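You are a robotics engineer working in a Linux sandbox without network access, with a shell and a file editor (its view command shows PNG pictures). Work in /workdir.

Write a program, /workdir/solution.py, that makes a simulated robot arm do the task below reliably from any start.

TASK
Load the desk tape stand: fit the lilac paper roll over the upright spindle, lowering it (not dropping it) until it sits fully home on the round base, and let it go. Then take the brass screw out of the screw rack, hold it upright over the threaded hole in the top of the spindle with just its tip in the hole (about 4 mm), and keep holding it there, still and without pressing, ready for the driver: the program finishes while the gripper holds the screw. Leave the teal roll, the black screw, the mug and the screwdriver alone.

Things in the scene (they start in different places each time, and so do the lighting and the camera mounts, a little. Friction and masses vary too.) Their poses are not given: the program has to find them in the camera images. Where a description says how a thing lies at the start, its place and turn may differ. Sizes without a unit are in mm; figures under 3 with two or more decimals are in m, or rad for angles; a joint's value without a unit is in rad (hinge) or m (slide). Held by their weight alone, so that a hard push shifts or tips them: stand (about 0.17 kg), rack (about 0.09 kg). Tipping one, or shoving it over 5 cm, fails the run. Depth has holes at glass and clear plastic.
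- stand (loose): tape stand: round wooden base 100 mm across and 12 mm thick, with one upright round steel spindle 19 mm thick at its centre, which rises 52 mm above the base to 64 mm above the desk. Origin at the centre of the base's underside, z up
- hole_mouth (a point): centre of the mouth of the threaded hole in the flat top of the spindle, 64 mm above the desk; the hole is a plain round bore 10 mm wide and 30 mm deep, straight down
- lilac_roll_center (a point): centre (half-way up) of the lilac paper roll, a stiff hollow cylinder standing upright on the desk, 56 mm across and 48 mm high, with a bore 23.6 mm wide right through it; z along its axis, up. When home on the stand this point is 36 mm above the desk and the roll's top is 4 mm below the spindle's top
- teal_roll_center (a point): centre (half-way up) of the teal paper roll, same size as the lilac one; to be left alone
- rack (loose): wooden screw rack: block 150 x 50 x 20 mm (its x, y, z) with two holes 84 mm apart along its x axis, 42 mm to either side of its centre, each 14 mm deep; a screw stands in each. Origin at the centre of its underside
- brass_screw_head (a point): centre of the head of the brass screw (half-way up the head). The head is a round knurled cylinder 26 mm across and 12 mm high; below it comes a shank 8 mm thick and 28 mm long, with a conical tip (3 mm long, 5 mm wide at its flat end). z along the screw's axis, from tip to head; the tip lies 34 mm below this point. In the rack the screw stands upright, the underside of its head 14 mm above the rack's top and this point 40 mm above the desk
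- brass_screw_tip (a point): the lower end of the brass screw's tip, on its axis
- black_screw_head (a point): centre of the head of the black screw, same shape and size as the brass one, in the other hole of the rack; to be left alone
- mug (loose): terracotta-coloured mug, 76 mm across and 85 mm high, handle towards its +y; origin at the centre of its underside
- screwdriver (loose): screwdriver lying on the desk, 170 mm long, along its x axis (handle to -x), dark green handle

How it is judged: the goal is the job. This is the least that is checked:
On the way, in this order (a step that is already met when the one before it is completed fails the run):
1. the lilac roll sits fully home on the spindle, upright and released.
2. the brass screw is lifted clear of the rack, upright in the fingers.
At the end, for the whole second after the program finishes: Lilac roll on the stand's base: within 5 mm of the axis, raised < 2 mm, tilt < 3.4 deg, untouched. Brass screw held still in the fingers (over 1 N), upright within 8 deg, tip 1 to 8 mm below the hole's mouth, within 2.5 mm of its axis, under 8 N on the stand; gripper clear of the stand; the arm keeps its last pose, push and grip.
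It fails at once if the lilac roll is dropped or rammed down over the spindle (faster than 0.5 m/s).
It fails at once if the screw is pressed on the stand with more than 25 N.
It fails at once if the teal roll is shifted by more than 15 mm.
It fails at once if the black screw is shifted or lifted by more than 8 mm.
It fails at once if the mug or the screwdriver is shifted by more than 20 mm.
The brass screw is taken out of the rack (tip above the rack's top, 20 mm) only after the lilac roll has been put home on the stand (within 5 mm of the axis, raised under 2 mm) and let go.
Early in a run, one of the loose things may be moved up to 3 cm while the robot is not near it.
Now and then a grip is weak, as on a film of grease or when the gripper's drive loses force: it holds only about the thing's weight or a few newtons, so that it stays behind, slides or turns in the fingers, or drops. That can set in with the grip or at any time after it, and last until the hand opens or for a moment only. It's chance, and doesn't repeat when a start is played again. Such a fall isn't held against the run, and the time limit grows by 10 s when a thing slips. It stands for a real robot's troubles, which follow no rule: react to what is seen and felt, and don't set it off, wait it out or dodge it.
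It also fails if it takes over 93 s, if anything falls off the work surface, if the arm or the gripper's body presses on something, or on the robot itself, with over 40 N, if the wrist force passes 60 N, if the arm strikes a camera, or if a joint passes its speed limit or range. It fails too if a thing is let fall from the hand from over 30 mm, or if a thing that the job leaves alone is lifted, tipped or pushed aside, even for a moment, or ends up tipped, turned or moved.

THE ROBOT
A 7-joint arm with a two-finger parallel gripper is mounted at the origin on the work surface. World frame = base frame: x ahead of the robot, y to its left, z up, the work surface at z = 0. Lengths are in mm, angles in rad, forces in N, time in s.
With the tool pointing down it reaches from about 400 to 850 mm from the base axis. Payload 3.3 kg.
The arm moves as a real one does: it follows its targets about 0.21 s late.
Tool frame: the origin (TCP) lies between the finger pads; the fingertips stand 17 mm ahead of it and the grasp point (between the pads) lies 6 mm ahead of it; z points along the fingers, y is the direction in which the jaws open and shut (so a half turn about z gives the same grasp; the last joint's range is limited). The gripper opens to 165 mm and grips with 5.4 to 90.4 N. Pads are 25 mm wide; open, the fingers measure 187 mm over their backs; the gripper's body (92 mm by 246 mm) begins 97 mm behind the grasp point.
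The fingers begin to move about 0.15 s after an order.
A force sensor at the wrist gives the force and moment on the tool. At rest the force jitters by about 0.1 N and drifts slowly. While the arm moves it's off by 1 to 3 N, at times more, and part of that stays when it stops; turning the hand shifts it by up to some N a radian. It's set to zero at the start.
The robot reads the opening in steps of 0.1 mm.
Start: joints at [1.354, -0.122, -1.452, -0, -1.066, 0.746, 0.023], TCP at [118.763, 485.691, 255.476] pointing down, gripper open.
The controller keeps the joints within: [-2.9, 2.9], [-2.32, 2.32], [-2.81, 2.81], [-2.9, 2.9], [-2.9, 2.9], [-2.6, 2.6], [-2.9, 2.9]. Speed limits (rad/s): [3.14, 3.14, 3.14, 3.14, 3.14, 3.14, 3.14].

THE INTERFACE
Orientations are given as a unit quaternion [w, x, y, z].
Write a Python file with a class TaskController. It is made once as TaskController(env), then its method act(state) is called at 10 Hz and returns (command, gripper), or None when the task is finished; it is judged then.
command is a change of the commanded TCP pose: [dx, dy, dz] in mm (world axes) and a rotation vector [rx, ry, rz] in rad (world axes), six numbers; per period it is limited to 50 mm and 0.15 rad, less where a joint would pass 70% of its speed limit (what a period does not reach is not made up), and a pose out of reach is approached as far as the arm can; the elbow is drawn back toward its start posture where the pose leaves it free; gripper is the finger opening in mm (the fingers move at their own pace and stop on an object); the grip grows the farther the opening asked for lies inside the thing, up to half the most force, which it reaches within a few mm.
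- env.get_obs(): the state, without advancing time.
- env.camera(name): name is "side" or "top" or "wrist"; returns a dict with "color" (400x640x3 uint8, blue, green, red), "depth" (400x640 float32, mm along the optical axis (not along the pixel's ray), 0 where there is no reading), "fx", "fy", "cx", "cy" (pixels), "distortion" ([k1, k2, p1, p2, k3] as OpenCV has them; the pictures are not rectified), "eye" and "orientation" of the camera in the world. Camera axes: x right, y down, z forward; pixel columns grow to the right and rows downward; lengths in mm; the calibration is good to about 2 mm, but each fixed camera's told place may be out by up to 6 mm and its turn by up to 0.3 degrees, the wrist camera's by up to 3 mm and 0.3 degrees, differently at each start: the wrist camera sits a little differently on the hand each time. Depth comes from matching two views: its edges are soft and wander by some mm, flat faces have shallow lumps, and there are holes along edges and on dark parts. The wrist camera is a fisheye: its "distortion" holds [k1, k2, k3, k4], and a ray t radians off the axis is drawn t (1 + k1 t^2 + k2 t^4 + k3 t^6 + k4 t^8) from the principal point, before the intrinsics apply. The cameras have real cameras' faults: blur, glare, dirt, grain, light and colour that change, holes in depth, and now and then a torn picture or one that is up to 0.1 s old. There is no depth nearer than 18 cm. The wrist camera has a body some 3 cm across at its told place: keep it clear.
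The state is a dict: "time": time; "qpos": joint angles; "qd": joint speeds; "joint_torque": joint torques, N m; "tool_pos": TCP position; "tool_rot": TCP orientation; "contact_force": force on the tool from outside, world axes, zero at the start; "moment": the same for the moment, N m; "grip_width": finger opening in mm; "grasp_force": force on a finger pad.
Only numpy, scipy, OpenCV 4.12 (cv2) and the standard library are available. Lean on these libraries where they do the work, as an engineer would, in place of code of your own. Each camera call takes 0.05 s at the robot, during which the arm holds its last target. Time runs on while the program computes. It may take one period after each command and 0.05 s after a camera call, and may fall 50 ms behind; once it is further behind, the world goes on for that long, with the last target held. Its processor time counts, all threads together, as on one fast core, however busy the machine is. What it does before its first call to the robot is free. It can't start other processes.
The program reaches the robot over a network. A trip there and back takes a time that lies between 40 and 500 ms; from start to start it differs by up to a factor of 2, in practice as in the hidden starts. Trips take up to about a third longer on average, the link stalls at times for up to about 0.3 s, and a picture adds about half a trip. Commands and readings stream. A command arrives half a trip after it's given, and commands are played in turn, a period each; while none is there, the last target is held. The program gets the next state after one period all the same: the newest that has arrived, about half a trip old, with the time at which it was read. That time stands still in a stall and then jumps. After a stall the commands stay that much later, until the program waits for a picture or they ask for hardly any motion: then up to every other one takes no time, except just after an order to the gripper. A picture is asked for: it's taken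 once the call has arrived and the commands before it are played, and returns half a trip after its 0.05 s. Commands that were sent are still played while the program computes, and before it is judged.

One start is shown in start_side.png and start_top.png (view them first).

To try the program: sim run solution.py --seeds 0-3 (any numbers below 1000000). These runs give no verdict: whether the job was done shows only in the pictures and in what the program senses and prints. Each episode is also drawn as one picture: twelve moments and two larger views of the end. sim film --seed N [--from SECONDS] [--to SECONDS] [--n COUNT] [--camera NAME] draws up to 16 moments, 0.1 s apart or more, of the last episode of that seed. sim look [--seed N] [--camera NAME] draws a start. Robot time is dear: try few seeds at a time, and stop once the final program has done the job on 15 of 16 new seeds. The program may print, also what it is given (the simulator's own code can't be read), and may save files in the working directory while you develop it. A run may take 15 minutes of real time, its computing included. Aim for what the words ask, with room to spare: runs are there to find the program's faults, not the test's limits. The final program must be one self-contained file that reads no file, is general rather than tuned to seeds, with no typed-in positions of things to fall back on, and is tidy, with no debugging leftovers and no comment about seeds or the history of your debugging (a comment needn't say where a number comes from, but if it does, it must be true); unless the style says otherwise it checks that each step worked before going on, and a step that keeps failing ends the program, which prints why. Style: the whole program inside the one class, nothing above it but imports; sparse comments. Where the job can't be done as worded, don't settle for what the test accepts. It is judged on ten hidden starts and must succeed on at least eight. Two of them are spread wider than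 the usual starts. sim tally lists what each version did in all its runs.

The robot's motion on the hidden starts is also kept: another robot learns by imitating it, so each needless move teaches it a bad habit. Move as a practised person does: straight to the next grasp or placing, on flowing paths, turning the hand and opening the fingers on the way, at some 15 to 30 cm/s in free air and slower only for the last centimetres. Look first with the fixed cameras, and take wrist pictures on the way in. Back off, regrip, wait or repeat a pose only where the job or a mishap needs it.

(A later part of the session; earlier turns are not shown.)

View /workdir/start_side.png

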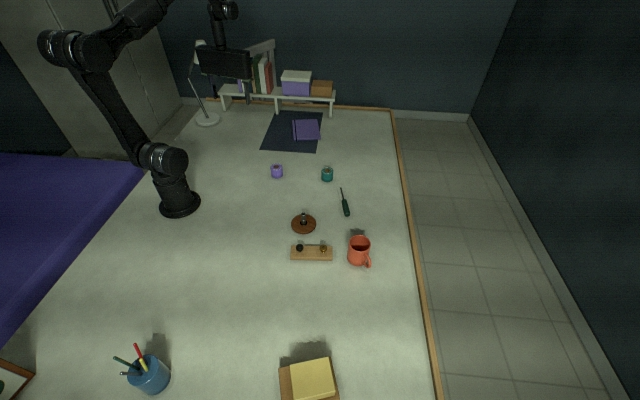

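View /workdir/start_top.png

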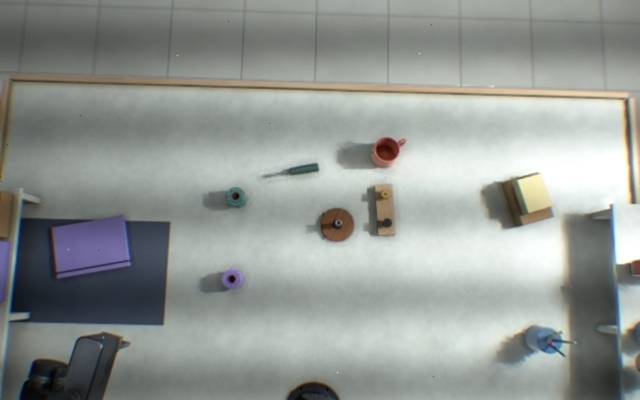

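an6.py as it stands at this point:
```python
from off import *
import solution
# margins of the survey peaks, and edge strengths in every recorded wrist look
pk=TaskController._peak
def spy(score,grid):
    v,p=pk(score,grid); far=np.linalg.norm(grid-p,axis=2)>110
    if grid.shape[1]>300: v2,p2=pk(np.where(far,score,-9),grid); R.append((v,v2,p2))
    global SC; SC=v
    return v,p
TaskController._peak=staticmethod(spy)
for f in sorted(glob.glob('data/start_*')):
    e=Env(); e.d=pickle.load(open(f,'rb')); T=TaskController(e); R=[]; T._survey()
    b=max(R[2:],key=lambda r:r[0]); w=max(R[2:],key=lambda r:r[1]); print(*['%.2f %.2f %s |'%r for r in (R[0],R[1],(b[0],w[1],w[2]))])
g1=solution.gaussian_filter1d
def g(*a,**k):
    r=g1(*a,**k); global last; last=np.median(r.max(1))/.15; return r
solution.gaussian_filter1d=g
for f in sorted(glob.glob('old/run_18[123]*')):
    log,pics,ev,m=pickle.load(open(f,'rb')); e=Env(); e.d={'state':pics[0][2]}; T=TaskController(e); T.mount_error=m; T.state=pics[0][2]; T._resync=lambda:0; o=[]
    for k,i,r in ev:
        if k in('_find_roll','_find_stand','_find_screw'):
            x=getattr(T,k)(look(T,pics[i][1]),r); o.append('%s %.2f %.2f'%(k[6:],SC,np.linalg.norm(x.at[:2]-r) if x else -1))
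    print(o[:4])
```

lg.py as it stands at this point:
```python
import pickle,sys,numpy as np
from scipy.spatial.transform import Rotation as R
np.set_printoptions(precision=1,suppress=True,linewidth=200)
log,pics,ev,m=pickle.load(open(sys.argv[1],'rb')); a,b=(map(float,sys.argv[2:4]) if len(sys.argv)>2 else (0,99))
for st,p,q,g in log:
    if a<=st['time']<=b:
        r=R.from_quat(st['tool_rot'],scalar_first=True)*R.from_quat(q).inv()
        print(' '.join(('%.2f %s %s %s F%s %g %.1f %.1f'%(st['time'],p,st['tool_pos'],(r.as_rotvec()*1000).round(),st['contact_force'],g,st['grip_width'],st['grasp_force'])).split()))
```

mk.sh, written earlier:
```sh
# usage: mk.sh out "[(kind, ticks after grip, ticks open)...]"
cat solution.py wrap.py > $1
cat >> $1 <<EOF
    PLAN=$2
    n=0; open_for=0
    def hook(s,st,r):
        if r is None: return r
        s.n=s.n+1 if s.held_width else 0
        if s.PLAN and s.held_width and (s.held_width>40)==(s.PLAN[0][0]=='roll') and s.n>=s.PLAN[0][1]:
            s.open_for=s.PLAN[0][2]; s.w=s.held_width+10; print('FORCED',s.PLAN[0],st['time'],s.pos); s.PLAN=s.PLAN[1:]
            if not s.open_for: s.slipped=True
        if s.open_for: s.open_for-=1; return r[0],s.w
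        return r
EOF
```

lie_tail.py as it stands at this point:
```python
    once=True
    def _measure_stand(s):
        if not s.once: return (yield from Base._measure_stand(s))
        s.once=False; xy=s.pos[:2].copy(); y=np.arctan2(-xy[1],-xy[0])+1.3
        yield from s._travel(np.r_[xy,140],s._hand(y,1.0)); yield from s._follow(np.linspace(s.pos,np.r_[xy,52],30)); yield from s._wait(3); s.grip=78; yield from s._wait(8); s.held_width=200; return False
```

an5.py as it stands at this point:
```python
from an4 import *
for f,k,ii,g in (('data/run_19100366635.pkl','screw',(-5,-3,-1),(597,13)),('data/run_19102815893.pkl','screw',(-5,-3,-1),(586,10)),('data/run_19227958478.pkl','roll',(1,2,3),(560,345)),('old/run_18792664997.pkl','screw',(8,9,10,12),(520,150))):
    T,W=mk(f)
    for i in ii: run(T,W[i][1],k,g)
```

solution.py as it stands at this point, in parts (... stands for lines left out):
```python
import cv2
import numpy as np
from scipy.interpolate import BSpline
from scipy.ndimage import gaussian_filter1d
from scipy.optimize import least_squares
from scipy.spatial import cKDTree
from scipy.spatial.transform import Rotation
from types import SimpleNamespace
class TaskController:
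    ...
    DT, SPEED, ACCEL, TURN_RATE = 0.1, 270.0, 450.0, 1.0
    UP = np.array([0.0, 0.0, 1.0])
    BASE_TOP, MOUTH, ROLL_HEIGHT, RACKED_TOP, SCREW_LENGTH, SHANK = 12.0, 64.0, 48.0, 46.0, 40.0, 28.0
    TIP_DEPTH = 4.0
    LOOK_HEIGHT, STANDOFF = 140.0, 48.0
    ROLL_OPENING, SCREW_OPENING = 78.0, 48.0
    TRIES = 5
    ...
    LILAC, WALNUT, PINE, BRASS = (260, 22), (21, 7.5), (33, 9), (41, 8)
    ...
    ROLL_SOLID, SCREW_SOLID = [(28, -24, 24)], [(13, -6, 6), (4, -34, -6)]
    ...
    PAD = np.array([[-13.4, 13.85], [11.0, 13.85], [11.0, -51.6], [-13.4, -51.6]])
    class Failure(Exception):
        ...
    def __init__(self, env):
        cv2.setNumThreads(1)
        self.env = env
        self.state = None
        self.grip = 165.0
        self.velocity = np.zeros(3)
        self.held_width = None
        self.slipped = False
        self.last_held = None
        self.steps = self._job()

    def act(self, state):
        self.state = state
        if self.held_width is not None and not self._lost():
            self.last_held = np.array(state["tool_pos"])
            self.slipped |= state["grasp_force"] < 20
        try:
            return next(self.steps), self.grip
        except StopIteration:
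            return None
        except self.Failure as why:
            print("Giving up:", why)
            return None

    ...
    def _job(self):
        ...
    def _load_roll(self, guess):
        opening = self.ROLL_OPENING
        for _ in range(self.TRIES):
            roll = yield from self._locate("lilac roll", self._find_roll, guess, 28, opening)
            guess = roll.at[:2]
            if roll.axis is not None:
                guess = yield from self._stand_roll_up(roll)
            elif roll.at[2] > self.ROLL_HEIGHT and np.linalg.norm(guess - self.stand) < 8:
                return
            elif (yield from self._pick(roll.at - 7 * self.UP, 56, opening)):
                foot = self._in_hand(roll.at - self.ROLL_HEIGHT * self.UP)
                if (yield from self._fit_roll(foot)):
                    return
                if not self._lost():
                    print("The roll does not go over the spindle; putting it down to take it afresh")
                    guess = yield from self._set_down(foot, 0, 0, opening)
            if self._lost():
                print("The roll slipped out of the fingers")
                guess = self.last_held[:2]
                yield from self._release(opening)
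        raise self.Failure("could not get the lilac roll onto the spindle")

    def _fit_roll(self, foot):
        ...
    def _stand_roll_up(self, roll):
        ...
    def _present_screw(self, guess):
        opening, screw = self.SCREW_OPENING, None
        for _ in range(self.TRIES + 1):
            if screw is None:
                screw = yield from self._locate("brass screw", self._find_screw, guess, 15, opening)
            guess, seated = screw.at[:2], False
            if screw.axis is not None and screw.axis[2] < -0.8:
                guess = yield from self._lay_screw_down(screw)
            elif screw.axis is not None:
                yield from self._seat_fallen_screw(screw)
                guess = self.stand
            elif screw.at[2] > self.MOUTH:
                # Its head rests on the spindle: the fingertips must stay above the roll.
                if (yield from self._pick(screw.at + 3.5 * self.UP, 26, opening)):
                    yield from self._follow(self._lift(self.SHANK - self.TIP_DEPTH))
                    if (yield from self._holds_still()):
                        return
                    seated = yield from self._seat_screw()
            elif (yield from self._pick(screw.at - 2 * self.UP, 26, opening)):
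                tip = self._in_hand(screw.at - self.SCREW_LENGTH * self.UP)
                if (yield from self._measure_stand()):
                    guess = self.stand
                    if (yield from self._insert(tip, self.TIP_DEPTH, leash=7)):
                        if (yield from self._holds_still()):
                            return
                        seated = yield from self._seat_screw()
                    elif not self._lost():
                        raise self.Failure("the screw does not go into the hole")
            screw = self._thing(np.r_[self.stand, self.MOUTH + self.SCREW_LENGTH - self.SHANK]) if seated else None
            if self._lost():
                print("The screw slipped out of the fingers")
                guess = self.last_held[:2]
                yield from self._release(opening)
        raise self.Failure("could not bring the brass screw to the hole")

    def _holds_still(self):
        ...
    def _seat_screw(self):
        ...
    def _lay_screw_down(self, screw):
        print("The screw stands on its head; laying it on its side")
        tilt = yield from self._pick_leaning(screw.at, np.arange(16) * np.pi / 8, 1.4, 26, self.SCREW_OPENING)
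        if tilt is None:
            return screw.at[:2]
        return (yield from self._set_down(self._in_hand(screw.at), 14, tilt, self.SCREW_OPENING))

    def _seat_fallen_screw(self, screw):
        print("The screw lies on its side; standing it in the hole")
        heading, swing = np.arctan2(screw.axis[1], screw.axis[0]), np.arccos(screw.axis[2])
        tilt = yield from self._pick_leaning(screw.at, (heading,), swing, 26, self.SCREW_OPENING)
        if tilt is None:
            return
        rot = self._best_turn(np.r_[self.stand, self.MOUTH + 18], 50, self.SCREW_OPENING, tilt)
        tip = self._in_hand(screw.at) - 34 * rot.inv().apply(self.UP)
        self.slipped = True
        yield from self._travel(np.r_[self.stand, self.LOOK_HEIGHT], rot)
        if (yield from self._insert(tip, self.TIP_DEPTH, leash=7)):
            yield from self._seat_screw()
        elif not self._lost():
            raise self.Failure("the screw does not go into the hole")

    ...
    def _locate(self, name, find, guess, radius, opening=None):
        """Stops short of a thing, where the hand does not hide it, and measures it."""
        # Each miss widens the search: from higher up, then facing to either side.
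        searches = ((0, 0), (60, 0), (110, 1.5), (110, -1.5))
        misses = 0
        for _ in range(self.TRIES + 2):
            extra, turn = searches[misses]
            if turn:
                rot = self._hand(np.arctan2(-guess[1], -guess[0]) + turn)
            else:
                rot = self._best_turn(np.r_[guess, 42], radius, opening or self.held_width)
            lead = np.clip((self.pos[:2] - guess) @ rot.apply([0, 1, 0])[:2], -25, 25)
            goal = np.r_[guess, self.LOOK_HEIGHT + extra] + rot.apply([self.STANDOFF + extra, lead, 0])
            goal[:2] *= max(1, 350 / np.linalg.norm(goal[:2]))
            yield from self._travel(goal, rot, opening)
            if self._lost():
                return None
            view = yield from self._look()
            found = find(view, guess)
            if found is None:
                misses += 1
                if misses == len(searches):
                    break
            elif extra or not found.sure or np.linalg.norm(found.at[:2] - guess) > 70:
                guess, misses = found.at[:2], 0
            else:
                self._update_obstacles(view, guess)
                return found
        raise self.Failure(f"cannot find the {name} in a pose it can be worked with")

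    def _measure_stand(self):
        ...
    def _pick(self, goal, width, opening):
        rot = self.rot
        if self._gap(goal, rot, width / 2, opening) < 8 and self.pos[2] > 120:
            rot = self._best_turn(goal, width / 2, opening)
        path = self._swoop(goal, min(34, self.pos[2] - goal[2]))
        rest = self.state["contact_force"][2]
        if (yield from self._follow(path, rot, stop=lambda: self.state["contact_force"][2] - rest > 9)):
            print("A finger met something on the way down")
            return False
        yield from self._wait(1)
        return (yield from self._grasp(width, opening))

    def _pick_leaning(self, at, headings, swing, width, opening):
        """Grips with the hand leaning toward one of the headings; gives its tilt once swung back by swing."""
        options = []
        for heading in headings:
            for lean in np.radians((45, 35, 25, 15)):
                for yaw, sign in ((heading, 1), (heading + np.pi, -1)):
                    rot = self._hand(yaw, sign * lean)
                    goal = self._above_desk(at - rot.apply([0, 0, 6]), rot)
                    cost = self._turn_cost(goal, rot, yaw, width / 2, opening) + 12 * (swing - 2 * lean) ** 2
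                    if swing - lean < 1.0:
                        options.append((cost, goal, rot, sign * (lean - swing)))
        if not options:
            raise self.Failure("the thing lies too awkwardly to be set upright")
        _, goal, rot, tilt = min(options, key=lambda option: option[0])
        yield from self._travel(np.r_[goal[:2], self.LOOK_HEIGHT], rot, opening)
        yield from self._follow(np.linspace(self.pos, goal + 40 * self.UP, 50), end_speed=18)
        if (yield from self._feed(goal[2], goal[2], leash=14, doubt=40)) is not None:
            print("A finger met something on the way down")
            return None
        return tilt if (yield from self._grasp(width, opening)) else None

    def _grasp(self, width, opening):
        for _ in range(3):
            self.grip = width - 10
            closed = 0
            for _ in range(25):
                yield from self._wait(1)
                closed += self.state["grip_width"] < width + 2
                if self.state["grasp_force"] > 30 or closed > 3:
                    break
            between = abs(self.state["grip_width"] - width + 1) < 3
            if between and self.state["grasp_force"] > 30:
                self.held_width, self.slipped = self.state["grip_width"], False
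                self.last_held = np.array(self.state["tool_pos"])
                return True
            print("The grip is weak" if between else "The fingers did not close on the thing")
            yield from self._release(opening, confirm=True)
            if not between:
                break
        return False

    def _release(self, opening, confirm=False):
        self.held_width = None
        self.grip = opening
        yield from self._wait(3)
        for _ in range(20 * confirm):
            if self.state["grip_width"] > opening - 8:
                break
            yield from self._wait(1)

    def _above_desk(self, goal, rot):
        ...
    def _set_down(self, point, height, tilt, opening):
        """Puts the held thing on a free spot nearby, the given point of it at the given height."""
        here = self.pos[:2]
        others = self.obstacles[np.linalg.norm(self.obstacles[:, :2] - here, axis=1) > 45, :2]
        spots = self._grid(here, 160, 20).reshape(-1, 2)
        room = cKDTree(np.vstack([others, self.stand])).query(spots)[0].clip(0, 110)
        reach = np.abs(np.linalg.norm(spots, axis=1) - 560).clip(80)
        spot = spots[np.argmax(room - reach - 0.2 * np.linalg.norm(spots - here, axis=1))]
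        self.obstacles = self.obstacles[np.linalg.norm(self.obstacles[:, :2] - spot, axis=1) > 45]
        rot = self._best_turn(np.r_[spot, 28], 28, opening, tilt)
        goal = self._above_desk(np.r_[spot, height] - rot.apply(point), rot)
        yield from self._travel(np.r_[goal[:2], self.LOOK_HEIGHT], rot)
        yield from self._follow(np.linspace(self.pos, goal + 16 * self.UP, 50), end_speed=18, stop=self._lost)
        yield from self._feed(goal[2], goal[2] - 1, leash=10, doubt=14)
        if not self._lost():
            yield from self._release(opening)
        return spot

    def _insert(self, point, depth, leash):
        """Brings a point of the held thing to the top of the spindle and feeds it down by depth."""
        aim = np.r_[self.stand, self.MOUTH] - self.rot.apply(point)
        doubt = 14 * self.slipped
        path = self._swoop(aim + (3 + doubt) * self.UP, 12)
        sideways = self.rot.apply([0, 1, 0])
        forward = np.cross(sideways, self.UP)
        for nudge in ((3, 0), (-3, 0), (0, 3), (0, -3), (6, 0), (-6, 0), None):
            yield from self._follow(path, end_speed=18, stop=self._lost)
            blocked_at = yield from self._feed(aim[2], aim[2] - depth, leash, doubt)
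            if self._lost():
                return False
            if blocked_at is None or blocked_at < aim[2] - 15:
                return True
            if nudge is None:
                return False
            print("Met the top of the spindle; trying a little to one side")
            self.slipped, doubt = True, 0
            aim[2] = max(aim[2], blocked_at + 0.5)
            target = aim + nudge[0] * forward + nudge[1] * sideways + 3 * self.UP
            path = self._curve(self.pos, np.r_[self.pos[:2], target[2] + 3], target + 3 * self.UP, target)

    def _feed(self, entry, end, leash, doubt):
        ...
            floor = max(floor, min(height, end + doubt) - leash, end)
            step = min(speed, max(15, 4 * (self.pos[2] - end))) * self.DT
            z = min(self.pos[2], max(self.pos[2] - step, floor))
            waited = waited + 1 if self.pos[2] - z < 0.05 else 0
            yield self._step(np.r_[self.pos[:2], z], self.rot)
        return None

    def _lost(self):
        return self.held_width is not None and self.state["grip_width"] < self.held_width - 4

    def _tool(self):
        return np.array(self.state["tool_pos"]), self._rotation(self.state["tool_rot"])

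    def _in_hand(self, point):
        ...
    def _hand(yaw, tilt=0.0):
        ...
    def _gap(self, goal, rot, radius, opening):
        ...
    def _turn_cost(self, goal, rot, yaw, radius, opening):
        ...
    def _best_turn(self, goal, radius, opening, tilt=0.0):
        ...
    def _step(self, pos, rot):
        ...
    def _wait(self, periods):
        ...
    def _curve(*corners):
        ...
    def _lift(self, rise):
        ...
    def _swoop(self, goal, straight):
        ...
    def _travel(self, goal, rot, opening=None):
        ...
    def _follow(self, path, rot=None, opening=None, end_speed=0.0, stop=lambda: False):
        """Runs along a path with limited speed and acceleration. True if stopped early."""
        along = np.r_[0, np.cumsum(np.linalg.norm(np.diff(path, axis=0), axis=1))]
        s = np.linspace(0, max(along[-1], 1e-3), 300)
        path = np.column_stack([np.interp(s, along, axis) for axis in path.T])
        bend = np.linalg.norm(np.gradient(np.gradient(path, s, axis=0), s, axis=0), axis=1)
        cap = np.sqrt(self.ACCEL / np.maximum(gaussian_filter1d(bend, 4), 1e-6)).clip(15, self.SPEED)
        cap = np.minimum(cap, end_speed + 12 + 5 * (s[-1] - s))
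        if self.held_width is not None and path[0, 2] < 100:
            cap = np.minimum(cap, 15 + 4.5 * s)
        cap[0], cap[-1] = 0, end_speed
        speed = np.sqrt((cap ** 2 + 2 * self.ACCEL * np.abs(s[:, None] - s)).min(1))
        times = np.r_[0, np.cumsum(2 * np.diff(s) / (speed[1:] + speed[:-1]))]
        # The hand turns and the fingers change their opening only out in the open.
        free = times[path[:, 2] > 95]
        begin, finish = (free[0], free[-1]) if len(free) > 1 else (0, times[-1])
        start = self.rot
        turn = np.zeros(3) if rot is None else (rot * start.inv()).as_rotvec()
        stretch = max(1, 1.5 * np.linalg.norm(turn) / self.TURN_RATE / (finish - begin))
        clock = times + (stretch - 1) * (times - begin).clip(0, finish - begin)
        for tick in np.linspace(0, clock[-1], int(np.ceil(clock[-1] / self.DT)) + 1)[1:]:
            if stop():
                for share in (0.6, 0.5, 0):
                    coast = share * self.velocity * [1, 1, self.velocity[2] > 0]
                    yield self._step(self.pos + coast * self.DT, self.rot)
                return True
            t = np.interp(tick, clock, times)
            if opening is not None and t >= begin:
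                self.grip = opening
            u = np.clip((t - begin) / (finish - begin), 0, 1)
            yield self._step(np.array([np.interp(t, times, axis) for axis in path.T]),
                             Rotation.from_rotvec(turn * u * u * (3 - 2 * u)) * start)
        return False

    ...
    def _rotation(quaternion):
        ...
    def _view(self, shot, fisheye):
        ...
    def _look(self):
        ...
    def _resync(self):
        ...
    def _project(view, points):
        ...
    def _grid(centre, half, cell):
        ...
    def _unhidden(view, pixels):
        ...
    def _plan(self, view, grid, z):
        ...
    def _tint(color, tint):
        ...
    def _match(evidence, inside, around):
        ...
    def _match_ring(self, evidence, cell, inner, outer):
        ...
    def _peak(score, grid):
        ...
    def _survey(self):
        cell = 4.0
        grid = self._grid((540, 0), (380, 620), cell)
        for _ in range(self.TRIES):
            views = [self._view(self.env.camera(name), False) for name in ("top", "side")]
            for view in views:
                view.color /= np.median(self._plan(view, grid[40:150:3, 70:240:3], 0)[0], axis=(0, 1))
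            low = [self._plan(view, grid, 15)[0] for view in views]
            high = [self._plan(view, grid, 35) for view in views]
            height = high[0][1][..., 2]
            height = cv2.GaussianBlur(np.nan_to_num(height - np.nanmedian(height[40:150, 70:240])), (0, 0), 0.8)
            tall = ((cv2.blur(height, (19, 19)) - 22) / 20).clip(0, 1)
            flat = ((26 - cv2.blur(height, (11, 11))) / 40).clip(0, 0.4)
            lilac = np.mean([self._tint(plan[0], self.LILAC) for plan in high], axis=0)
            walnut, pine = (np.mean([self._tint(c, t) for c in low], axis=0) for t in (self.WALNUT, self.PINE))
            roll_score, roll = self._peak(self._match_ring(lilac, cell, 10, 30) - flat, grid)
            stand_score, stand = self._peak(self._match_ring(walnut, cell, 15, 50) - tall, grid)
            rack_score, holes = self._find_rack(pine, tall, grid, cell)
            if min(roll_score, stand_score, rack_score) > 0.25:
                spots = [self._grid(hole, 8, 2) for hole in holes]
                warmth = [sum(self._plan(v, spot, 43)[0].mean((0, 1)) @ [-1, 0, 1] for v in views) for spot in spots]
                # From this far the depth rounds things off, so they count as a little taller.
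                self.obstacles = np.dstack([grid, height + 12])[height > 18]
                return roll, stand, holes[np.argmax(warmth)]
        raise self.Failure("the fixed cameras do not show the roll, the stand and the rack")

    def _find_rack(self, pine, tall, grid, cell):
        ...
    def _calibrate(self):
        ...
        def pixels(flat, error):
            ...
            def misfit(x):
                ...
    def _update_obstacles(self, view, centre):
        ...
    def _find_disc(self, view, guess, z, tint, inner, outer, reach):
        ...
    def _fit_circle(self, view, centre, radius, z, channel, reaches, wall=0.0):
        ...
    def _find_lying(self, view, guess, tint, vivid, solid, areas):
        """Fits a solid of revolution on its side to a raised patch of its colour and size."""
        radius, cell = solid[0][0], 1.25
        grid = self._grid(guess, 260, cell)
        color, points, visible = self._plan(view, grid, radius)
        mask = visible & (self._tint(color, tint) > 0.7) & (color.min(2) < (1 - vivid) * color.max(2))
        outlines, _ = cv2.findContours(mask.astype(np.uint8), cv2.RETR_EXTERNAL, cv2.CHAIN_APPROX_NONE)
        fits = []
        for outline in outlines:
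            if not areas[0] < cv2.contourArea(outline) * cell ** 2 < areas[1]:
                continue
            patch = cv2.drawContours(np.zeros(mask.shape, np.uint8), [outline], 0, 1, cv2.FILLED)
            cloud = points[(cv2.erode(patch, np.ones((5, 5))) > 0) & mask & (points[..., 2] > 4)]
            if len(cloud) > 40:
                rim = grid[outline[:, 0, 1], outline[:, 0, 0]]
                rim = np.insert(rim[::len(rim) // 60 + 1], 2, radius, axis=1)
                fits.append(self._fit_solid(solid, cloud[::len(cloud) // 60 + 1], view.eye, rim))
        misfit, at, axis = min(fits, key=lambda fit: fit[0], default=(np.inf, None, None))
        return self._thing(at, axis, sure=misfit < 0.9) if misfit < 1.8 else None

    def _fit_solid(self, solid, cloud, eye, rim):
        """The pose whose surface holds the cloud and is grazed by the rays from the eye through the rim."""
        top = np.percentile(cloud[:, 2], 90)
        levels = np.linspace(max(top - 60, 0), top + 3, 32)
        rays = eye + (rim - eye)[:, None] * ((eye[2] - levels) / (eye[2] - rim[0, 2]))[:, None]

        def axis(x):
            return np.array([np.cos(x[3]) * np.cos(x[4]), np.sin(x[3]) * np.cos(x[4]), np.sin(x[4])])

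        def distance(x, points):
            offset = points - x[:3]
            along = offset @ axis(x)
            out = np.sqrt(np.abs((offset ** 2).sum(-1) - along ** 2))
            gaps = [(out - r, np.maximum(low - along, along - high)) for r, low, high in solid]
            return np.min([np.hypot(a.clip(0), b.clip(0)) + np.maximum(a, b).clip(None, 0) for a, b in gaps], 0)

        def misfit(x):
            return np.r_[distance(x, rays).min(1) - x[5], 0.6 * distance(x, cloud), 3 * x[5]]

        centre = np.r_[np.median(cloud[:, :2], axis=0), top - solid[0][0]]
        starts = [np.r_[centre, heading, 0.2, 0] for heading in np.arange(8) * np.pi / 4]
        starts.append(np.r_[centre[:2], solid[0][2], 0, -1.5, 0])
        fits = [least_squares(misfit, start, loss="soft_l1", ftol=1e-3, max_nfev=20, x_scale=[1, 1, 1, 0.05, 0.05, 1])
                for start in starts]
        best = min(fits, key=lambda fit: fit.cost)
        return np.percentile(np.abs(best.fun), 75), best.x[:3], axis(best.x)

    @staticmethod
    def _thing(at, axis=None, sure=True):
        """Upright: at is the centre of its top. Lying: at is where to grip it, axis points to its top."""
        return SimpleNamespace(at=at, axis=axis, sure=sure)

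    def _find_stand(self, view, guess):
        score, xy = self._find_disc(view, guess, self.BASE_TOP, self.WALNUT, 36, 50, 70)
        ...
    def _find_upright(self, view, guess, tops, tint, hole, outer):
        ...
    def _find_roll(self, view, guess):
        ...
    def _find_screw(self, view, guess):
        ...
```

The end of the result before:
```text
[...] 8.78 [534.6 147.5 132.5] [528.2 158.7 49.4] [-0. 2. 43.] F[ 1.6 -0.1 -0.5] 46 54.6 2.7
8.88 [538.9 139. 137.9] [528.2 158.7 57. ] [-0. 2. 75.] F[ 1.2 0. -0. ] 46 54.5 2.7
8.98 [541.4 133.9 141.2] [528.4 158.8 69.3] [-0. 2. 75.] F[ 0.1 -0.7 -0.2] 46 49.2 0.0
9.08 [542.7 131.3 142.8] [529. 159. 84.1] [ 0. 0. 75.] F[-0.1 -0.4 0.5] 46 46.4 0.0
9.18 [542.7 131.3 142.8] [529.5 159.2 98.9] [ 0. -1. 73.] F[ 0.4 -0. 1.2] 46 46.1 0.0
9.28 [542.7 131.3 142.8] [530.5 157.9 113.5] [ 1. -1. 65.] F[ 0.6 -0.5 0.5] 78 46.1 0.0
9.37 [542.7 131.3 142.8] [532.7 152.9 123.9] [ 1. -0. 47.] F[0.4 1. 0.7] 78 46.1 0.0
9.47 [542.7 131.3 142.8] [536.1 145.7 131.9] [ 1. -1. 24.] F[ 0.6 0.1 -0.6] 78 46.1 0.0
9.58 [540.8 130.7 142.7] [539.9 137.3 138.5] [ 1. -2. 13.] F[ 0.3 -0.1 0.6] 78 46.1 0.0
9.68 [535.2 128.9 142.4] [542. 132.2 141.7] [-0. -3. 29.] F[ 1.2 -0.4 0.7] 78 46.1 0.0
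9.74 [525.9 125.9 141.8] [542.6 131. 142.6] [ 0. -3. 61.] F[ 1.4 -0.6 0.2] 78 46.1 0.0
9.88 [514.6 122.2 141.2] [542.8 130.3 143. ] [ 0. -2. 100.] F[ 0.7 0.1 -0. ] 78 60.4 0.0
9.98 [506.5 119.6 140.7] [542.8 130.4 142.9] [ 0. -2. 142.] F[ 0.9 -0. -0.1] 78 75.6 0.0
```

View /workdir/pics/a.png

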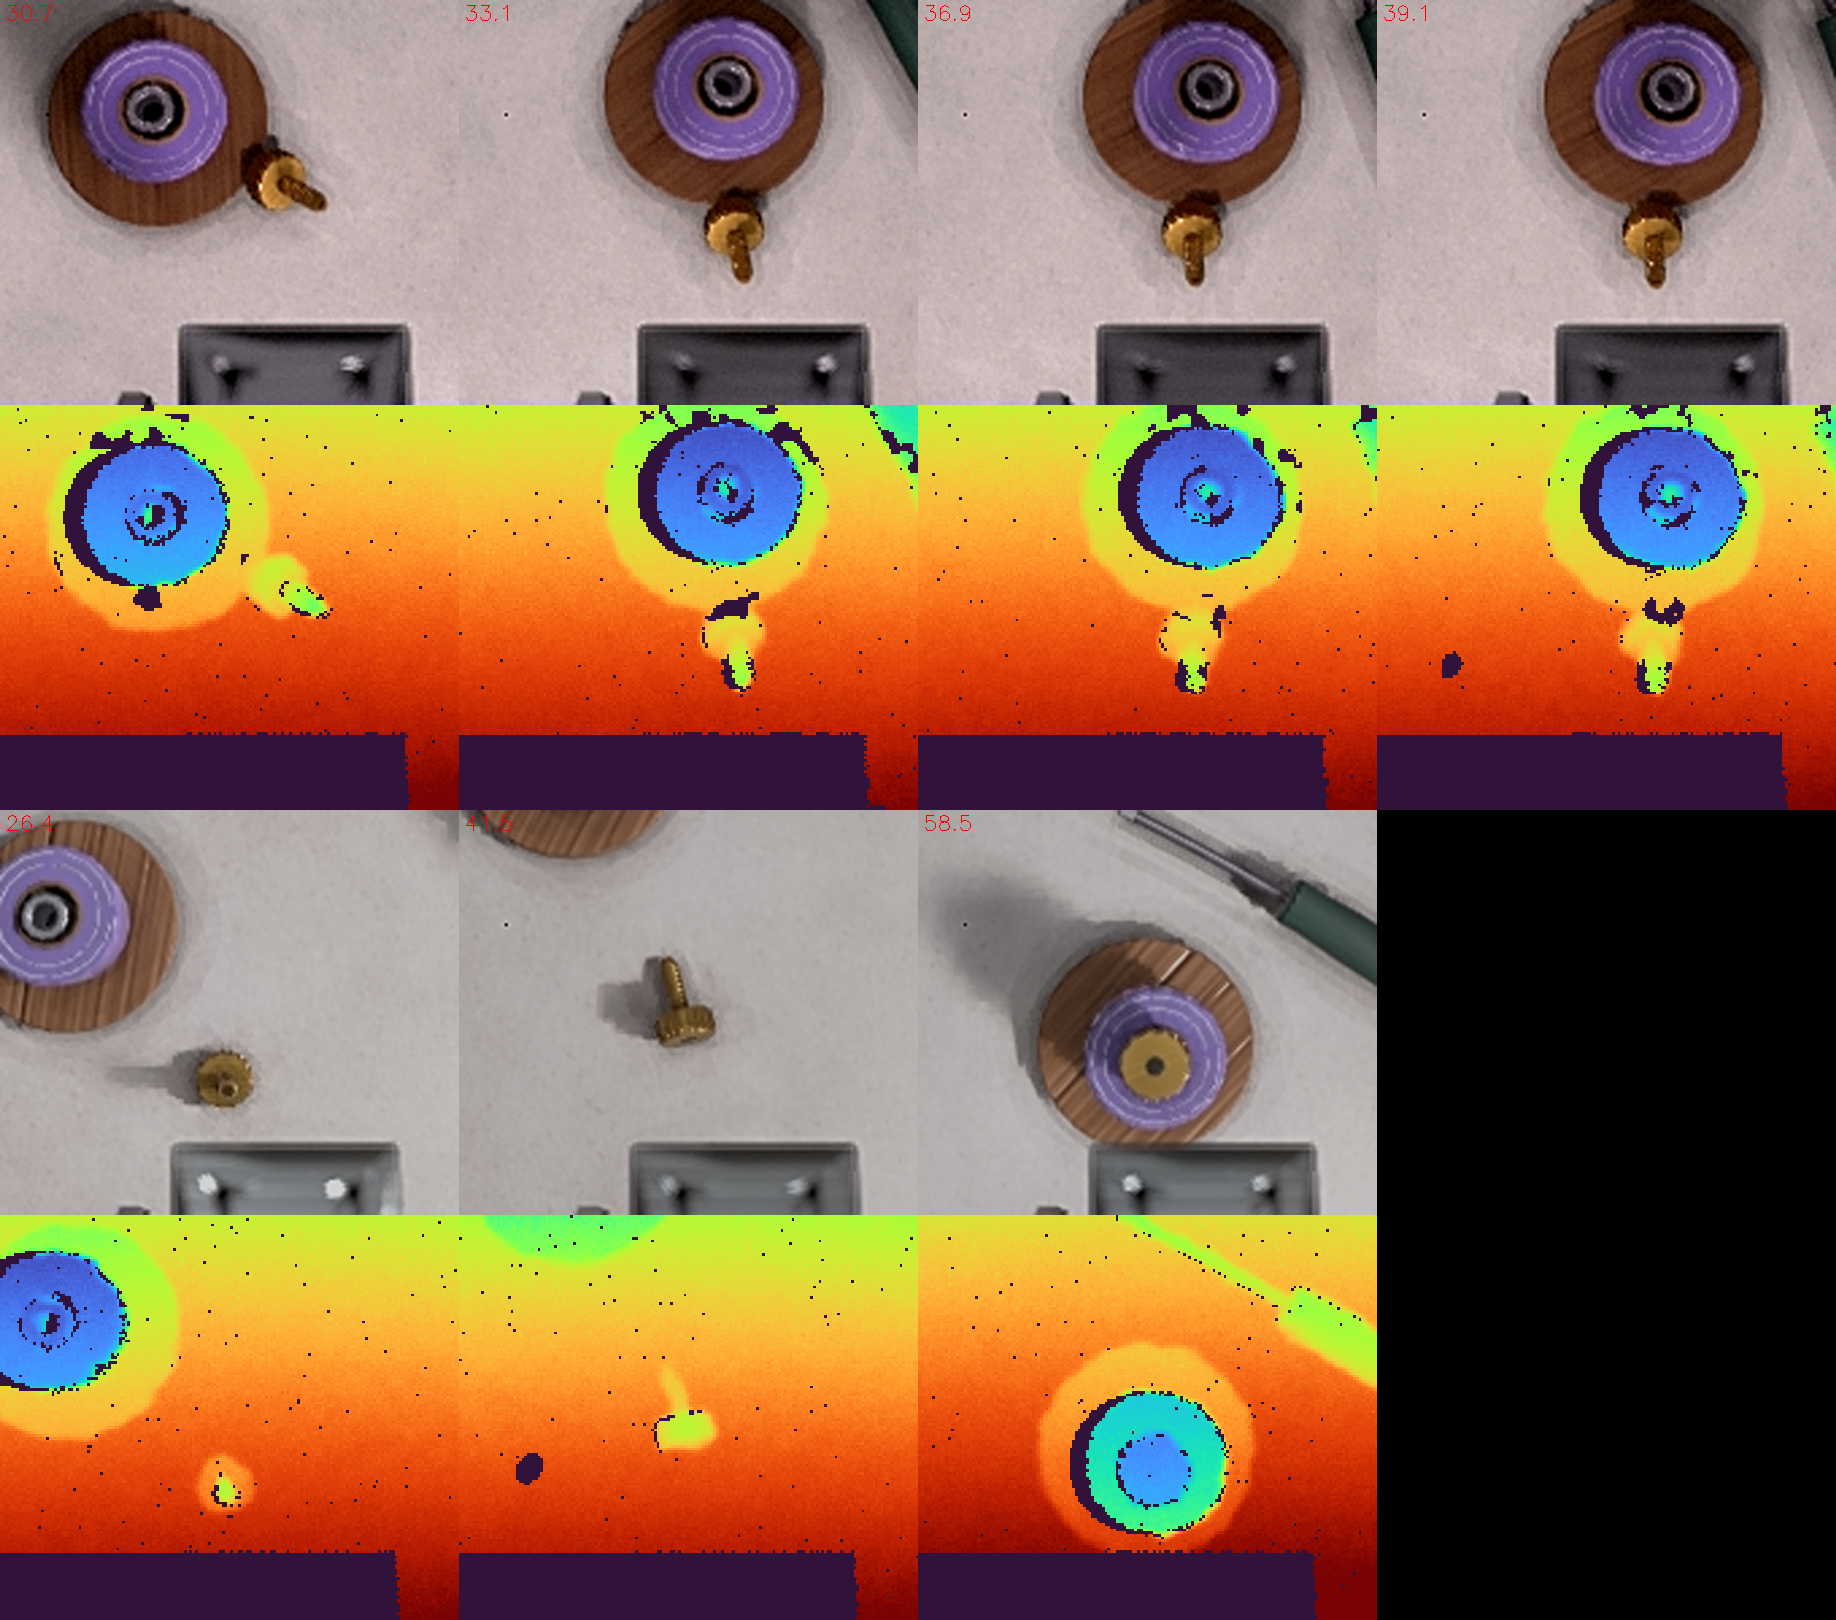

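```bash
cd /workdir; python3 - <<'E'
s=open('solution.py').read()
def rep(a,b):
    global s
    assert s.count(a)==1,a
    s=s.replace(a,b)
def cut(a,b,new):
    global s
    i=s.index(a); j=s.index(b,i); s=s[:i]+new+s[j:]
cut("        self.held_width = None\n        self.slipped","        try:",'''        self.held = None
        self.slipped = self.dropped = False
        self.steps = self._job()

    def act(self, state):
        self.state = state
        if self.held and not self.dropped:
            self.held.last_at = np.array(state["tool_pos"])
            self.slipped |= state["grasp_force"] < 20
            self.dropped = state["grip_width"] < self.held.width - 5
''')
cut("    def _lost(self)","    def _tool","")
s=s.replace("stop=self._lost","stop=lambda: self.dropped").replace("self._lost()","self.dropped").replace("self.last_held[:2]","self.held.last_at[:2]")
rep("opening or self.held_width)","opening or self.held.opening)")
rep('''                self.held_width, self.slipped = self.state["grip_width"], False
                self.last_held = np.array(self.state["tool_pos"])
''','''                self.held = SimpleNamespace(width=width, opening=opening, taken_at=self.pos, last_at=self.pos)
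''')
rep("        self.held_width = None\n","        self.held, self.slipped, self.dropped = None, False, False\n")
rep("if self.held_width is not None and path","if self.held and path")
rep('''        yield from self._follow(path, rot, opening, stop=lambda: self.dropped)
''','''        for _ in range(3):
            held = self.held
            stopped = yield from self._follow(path, rot, opening, stop=lambda: self.dropped or (
                self.slipped and self.pos[2] < held.taken_at[2] + 8))
            if self.dropped or not stopped:
                return
            print("The grip gave way at lift-off; gripping again")
            yield from self._release(held.opening)
            yield from self._follow(np.linspace(self.pos, held.taken_at, 20))
            if not (yield from self._grasp(held.width, held.opening)):
                break
        self.held, self.dropped = held, True
''')
rep('''        self.slipped = True
        yield from self._travel(np.r_[self.stand, self.LOOK_HEIGHT], rot)
''','''        yield from self._travel(np.r_[self.stand, self.LOOK_HEIGHT], rot)
        self.slipped = True
''')
rep("screw.axis[2] < -0.8:","screw.axis[2] < -0.2:")
rep('''        print("The screw stands on its head; laying it on its side")
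        tilt = yield from self._pick_leaning(screw.at, np.arange(16) * np.pi / 8, 1.4, 26, self.SCREW_OPENING)
''','''        print("The screw's tip points up; laying it on its side")
        headings = np.arange(16) * np.pi / 8 if screw.axis[2] < -0.97 else [np.arctan2(*screw.axis[1::-1])]
        swing = min(np.arcsin(-screw.axis[2]), 1.4)
        tilt = yield from self._pick_leaning(screw.at, headings, swing, 26, self.SCREW_OPENING)
''')
rep("np.radians((45, 35, 25, 15))","np.radians((45, 35, 25, 15, 0))")
rep("starts = [np.r_[centre, heading, 0.2, 0] for heading in np.arange(8) * np.pi / 4]","starts = [np.r_[centre, k * np.pi / 4, rise, 0] for k in range(8) for rise in (0.3, -0.7)]")
rep("max_nfev=20","max_nfev=15")
rep("self._thing(at, axis, sure=misfit < 0.9) if misfit < 1.8","self._thing(at, axis) if misfit < 1.4")
rep(", sure=True",""); rep(", sure=sure",""); rep("or not found.sure ","")
rep("            if len(cloud) > 40:","            if len(cloud) > 40 and visible[cv2.dilate(patch, np.ones((3, 3))) > 0].all():")
rep("< 8 and self.pos[2] > 120:","< 8 and goal[2] < self.MOUTH:")
rep("tall = ((cv2.blur(height, (19, 19)) - 22) / 20).clip(0, 1)","tall = ((cv2.dilate(cv2.blur(height, (3, 3)), np.ones((21, 21))) - 42) / 20).clip(0, 0.5)")
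open('solution.py','w').write(s)
m=open('mk.sh').read().replace("s.held_width+10","s.held.width+10").replace("(s.held_width>40)","(s.held.width>40)").replace("s.held_width","s.held"); open('mk.sh','w').write(m)
E
sed -i 's/len(fits),9/len(fits),17/;s/i:i+9/i:i+17/' an4.py; sed -i "s#data/run_#old/run_#g; s#for f,k,ii,g in (#for f,k,ii,g in (('data/run_19516987728.pkl','screw',(-7,-6,-5,-4,-3,-2,-1),(616,-11)),('data/run_19524665362.pkl','screw',(-3,-2),(560,11)),#" an5.py; python3 an5.py | cut -c1-150; python3 an6.py | head -8
python3 lg.py data/run_19524665362.pkl 26 41 | awk -F'F' '{split($2,a,"]"); n=split(a[1],b," "); if (b[n]>3) print}'
```

```text
None 0.9
     [616.21 -11.36  10.61   1.15  -0.91  -1.19] [0.61 1.6 ] [38. 39. 46. 57. 60. 62. 64. 65. 66. 70. 71. 71. 75. 76. 76. 77. 78.]
namespace(at=array([617.87, -10.45,  10.81]), axis=array([ 0.24,  0.52, -0.82])) 0.72
     [617.87 -10.45  10.81   1.15  -0.96  -0.96] [0.55 1.14] [37. 49. 53. 54. 55. 57. 60. 60. 60. 62. 63. 63. 65. 67. 69. 70. 73.]
namespace(at=array([618.13, -12.14,   8.61]), axis=array([ 0.24,  0.9 , -0.37])) 0.63
     [618.13 -12.14   8.61   1.31  -0.38  -0.54] [0.83 1.33] [34. 42. 45. 45. 48. 49. 50. 50. 50. 50. 51. 52. 54. 54. 56. 59. 59.]
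namespace(at=array([617.44, -10.63,  10.71]), axis=array([ 0.19,  0.51, -0.84])) 0.88
     [617.44 -10.63  10.71   1.22  -0.99  -1.16] [0.67 1.26] [40. 40. 63. 65. 66. 66. 67. 68. 70. 71. 72. 72. 75. 75. 75. 77. 78.]
namespace(at=array([617.72, -10.53,  11.9 ]), axis=array([ 0.23,  0.51, -0.83])) 0.88
     [617.72 -10.53  11.9    1.15  -0.98  -1.15] [0.67 1.08] [36. 36. 48. 59. 59. 59. 61. 62. 63. 64. 65. 65. 66. 68. 69. 74. 75.]
namespace(at=array([617.26, -11.04,  10.11]), axis=array([ 0.18,  0.62, -0.77])) 0.79
     [617.26 -11.04  10.11   1.29  -0.87  -1.46] [0.7 1.3] [42. 45. 49. 54. 58. 61. 61. 62. 63. 63. 63. 64. 66. 68. 69. 71. 77.]
namespace(at=array([617.84, -11.97,   8.81]), axis=array([ 0.39,  0.84, -0.38])) 0.81
     [617.84 -11.97   8.81   1.14  -0.39  -0.74] [0.68 1.2 ] [38. 45. 46. 54. 55. 55. 56. 56. 57. 59. 59. 59. 62. 62. 63. 69. 73.]
namespace(at=array([579.55,  24.61,   5.5 ]), axis=array([-0.04,  0.01, -1.  ])) 0.88
     [579.55  24.61   5.5   -0.29  -1.61  -0.54] [0.41 0.69] [21. 43. 44. 47. 49. 49. 49. 50. 51. 53. 55. 60. 61. 62. 70. 70. 71.]
namespace(at=array([544.89,   9.63,  13.25]), axis=array([-0.8 , -0.49,  0.35])) 0.77
     [544.89   9.63  13.25   3.7    0.35  -0.52] [0.39 0.68] [ 14.  14.  55.  55. 107. 111. 111. 112. 112. 115. 115. 117. 117. 118. 119. 132. 140.]
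namespace(at=array([595.16,  12.81,   5.89]), axis=array([-0.05,  0.04, -1.  ])) 0.78
     [595.16  12.81   5.89  -0.71  -1.63  -0.48] [0.31 0.64] [16. 36. 37. 39. 39. 40. 45. 47. 49. 50. 50. 53. 56. 58. 59. 61. 62.]
namespace(at=array([595.22,  12.73,   5.3 ]), axis=array([ 0.05, -0.01, -1.  ])) 0.67
     [595.22  12.73   5.3   -0.26  -1.52  -0.67] [0.35 0.56] [15. 39. 39. 39. 40. 40. 42. 45. 46. 48. 49. 50. 54. 56. 60. 60. 62.]
namespace(at=array([595.16,  12.76,   5.74]), axis=array([ 0.,  0., -1.])) 0.71
     [595.16  12.76   5.74   0.17  -1.57  -0.58] [0.32 0.71] [18. 35. 43. 44. 45. 45. 46. 46. 49. 50. 51. 57. 58. 61. 61. 63. 63.]
namespace(at=array([585.71,   8.51,   6.08]), axis=array([ 0.  , -0.01, -1.  ])) 0.67
     [585.71   8.51   6.08   1.91  -1.58  -0.26] [0.44 0.69] [23. 33. 35. 36. 37. 43. 47. 49. 50. 52. 52. 53. 53. 54. 58. 62. 69.]
namespace(at=array([585.94,   8.63,   5.86]), axis=array([ 0.02,  0.01, -1.  ])) 0.53
     [585.94   8.63   5.86   0.46  -1.54  -0.41] [0.36 0.7 ] [19. 38. 40. 47. 49. 49. 53. 54. 56. 58. 59. 59. 59. 65. 66. 67. 75.]
namespace(at=array([585.75,   8.73,   6.32]), axis=array([-0.04, -0.04, -1.  ])) 0.58
     [585.75   8.73   6.32   0.79  -1.62  -0.32] [0.3  0.57] [18. 31. 35. 39. 40. 42. 42. 46. 47. 49. 50. 54. 56. 58. 58. 59. 61.]
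namespace(at=array([553.58, 353.06,  48.  ]), axis=None) 0.03
None 0.12
namespace(at=array([569.2 , 345.64,  26.58]), axis=array([ 0.9 , -0.45, -0.01])) 0.64
     [569.2  345.64  26.58   5.82  -0.01  -0.78] [0.39 0.65] [ 14.  14.  14.  14.  14.  14.  14.  14.  59.  60.  60.  64.  70.  70.  71.  72. 115.]
namespace(at=array([508.55,  58.85,  23.52]), axis=array([0.2 , 0.85, 0.5 ])) 1.15
     [508.55  58.85  23.52   1.34   0.52  -0.61] [0.5  1.12] [ 32.  33.  42.  42.  51.  73.  73.  73.  73.  76.  78.  80.  88.  96.  96.  99. 116.]
     [507.23 -97.62  29.17   0.25   0.34  -0.52] [0.91 1.75] [ 72.  79.  81.  86.  92. 101. 101. 143. 145. 146. 147. 152. 155. 156. 157. 159. 160.]
namespace(at=array([506.95,  61.38,  24.94]), axis=array([0.12, 0.69, 0.71])) 0.9
     [506.95  61.38  24.94   1.39   0.8   -0.69] [0.25 0.43] [ 8.  8. 59. 68. 70. 72. 73. 73. 73. 74. 74. 76. 77. 77. 77. 77. 82.]
     [ 501.77 -101.66    9.89    0.07   -0.57   -1.38] [1.02 1.6 ] [ 69.  69.  72.  79.  91. 120. 121. 124. 124. 126. 133. 142. 145. 146. 147. 150. 16
None 0.1
namespace(at=array([504.34,  60.79,  21.99]), axis=array([-0.33, -0.8 , -0.51])) 0.54
     [504.34  60.79  21.99   4.32  -0.53  -1.15] [0.42 0.71] [17. 17. 17. 18. 22. 23. 23. 27. 28. 28. 31. 31. 31. 32. 33. 37. 40.]
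0.66 0.03 [ 236. -620.] | 0.90 0.37 [ 548. -116.] | 0.66 0.39 [640.   4.] |
0.73 0.03 [400. 620.] | 0.71 0.26 [ 556. -156.] | 0.62 0.31 [ 544. -152.] |
0.65 0.05 [184. 616.] | 0.79 0.48 [ 564. -296.] | 0.70 0.37 [532.  -8.] |
0.70 0.03 [180. 620.] | 0.86 0.29 [ 748. -172.] | 0.52 0.36 [576.  64.] |
0.61 0.03 [176. 620.] | 0.79 0.27 [ 716. -212.] | 0.60 0.40 [620.  84.] |
0.71 0.01 [176. 576.] | 0.91 0.25 [ 740. -116.] | 0.82 0.36 [612.  20.] |
0.60 0.08 [160. 588.] | 0.87 0.36 [ 600. -108.] | 0.69 0.38 [480. -48.] |
0.66 0.07 [180. 620.] | 0.90 0.28 [ 624. -196.] | 0.59 0.36 [512. 128.] |
38.27 [550.1 14.8 21.8] [550.2 13.8 30.8] [-0. 0. -2.] F[0.8 0.7 5.3] 16 24.5 45.2
38.34 [550.1 14.8 30.7] [550.2 13.7 30.7] [ 0. 0. -2.] F[0.7 1.4 8.9] 16 24.5 45.2
38.44 [550.1 14.8 30.7] [550.2 13.7 30.6] [-0. 0. -2.] F[ 0.5 1. 11.3] 48 24.5 45.2
38.54 [550.1 14.8 30.7] [550.2 13.7 30.6] [-0. 0. -2.] F[ 0.1 1.1 12. ] 48 24.5 45.2
38.64 [550.1 14.8 30.7] [550.2 13.7 30.6] [-1. 1. -2.] F[ 0.5 1.1 15.4] 48 24.5 45.2
38.76 [550.1 14.8 32.9] [549.9 13.6 30.5] [-1. 1. -3.] F[ 1.1 1.2 18.6] 48 24.5 45.2
38.85 [550.1 14.8 39.6] [549.4 13.3 30.6] [-3. 3. -4.] F[ 0.9 -0. 20.9] 48 24.5 45.2
38.96 [550.1 14.8 50.7] [549.3 13.3 30.7] [-3. 3. -4.] F[ 0.6 -0. 19.8] 48 24.5 45.2
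39.06 [550.1 14.8 66.3] [549.4 13.2 30.7] [-3. 3. -3.] F[ 0.8 0.1 16.4] 48 24.5 45.2
39.17 [550.1 14.8 86.3] [549.4 13.2 30.7] [-2. 3. -3.] F[ 0.8 -0. 13.7] 48 40.2 0.0
39.26 [549.7 14.7 105.6] [549.4 13.2 30.8] [-4. 8. -1.] F[ 0.5 -0.1 13. ] 48 46.9 0.0
39.35 [547.8 14.1 120.2] [549.4 13.3 30.8] [-17. 34. 8.] F[ 0.2 -0.2 11.8] 48 47.9 0.0
39.46 [544.3 13.1 130.9] [549.6 13.4 30.9] [-38. 81. 26.] F[0.5 0.9 5.4] 48 48.0 0.0
```

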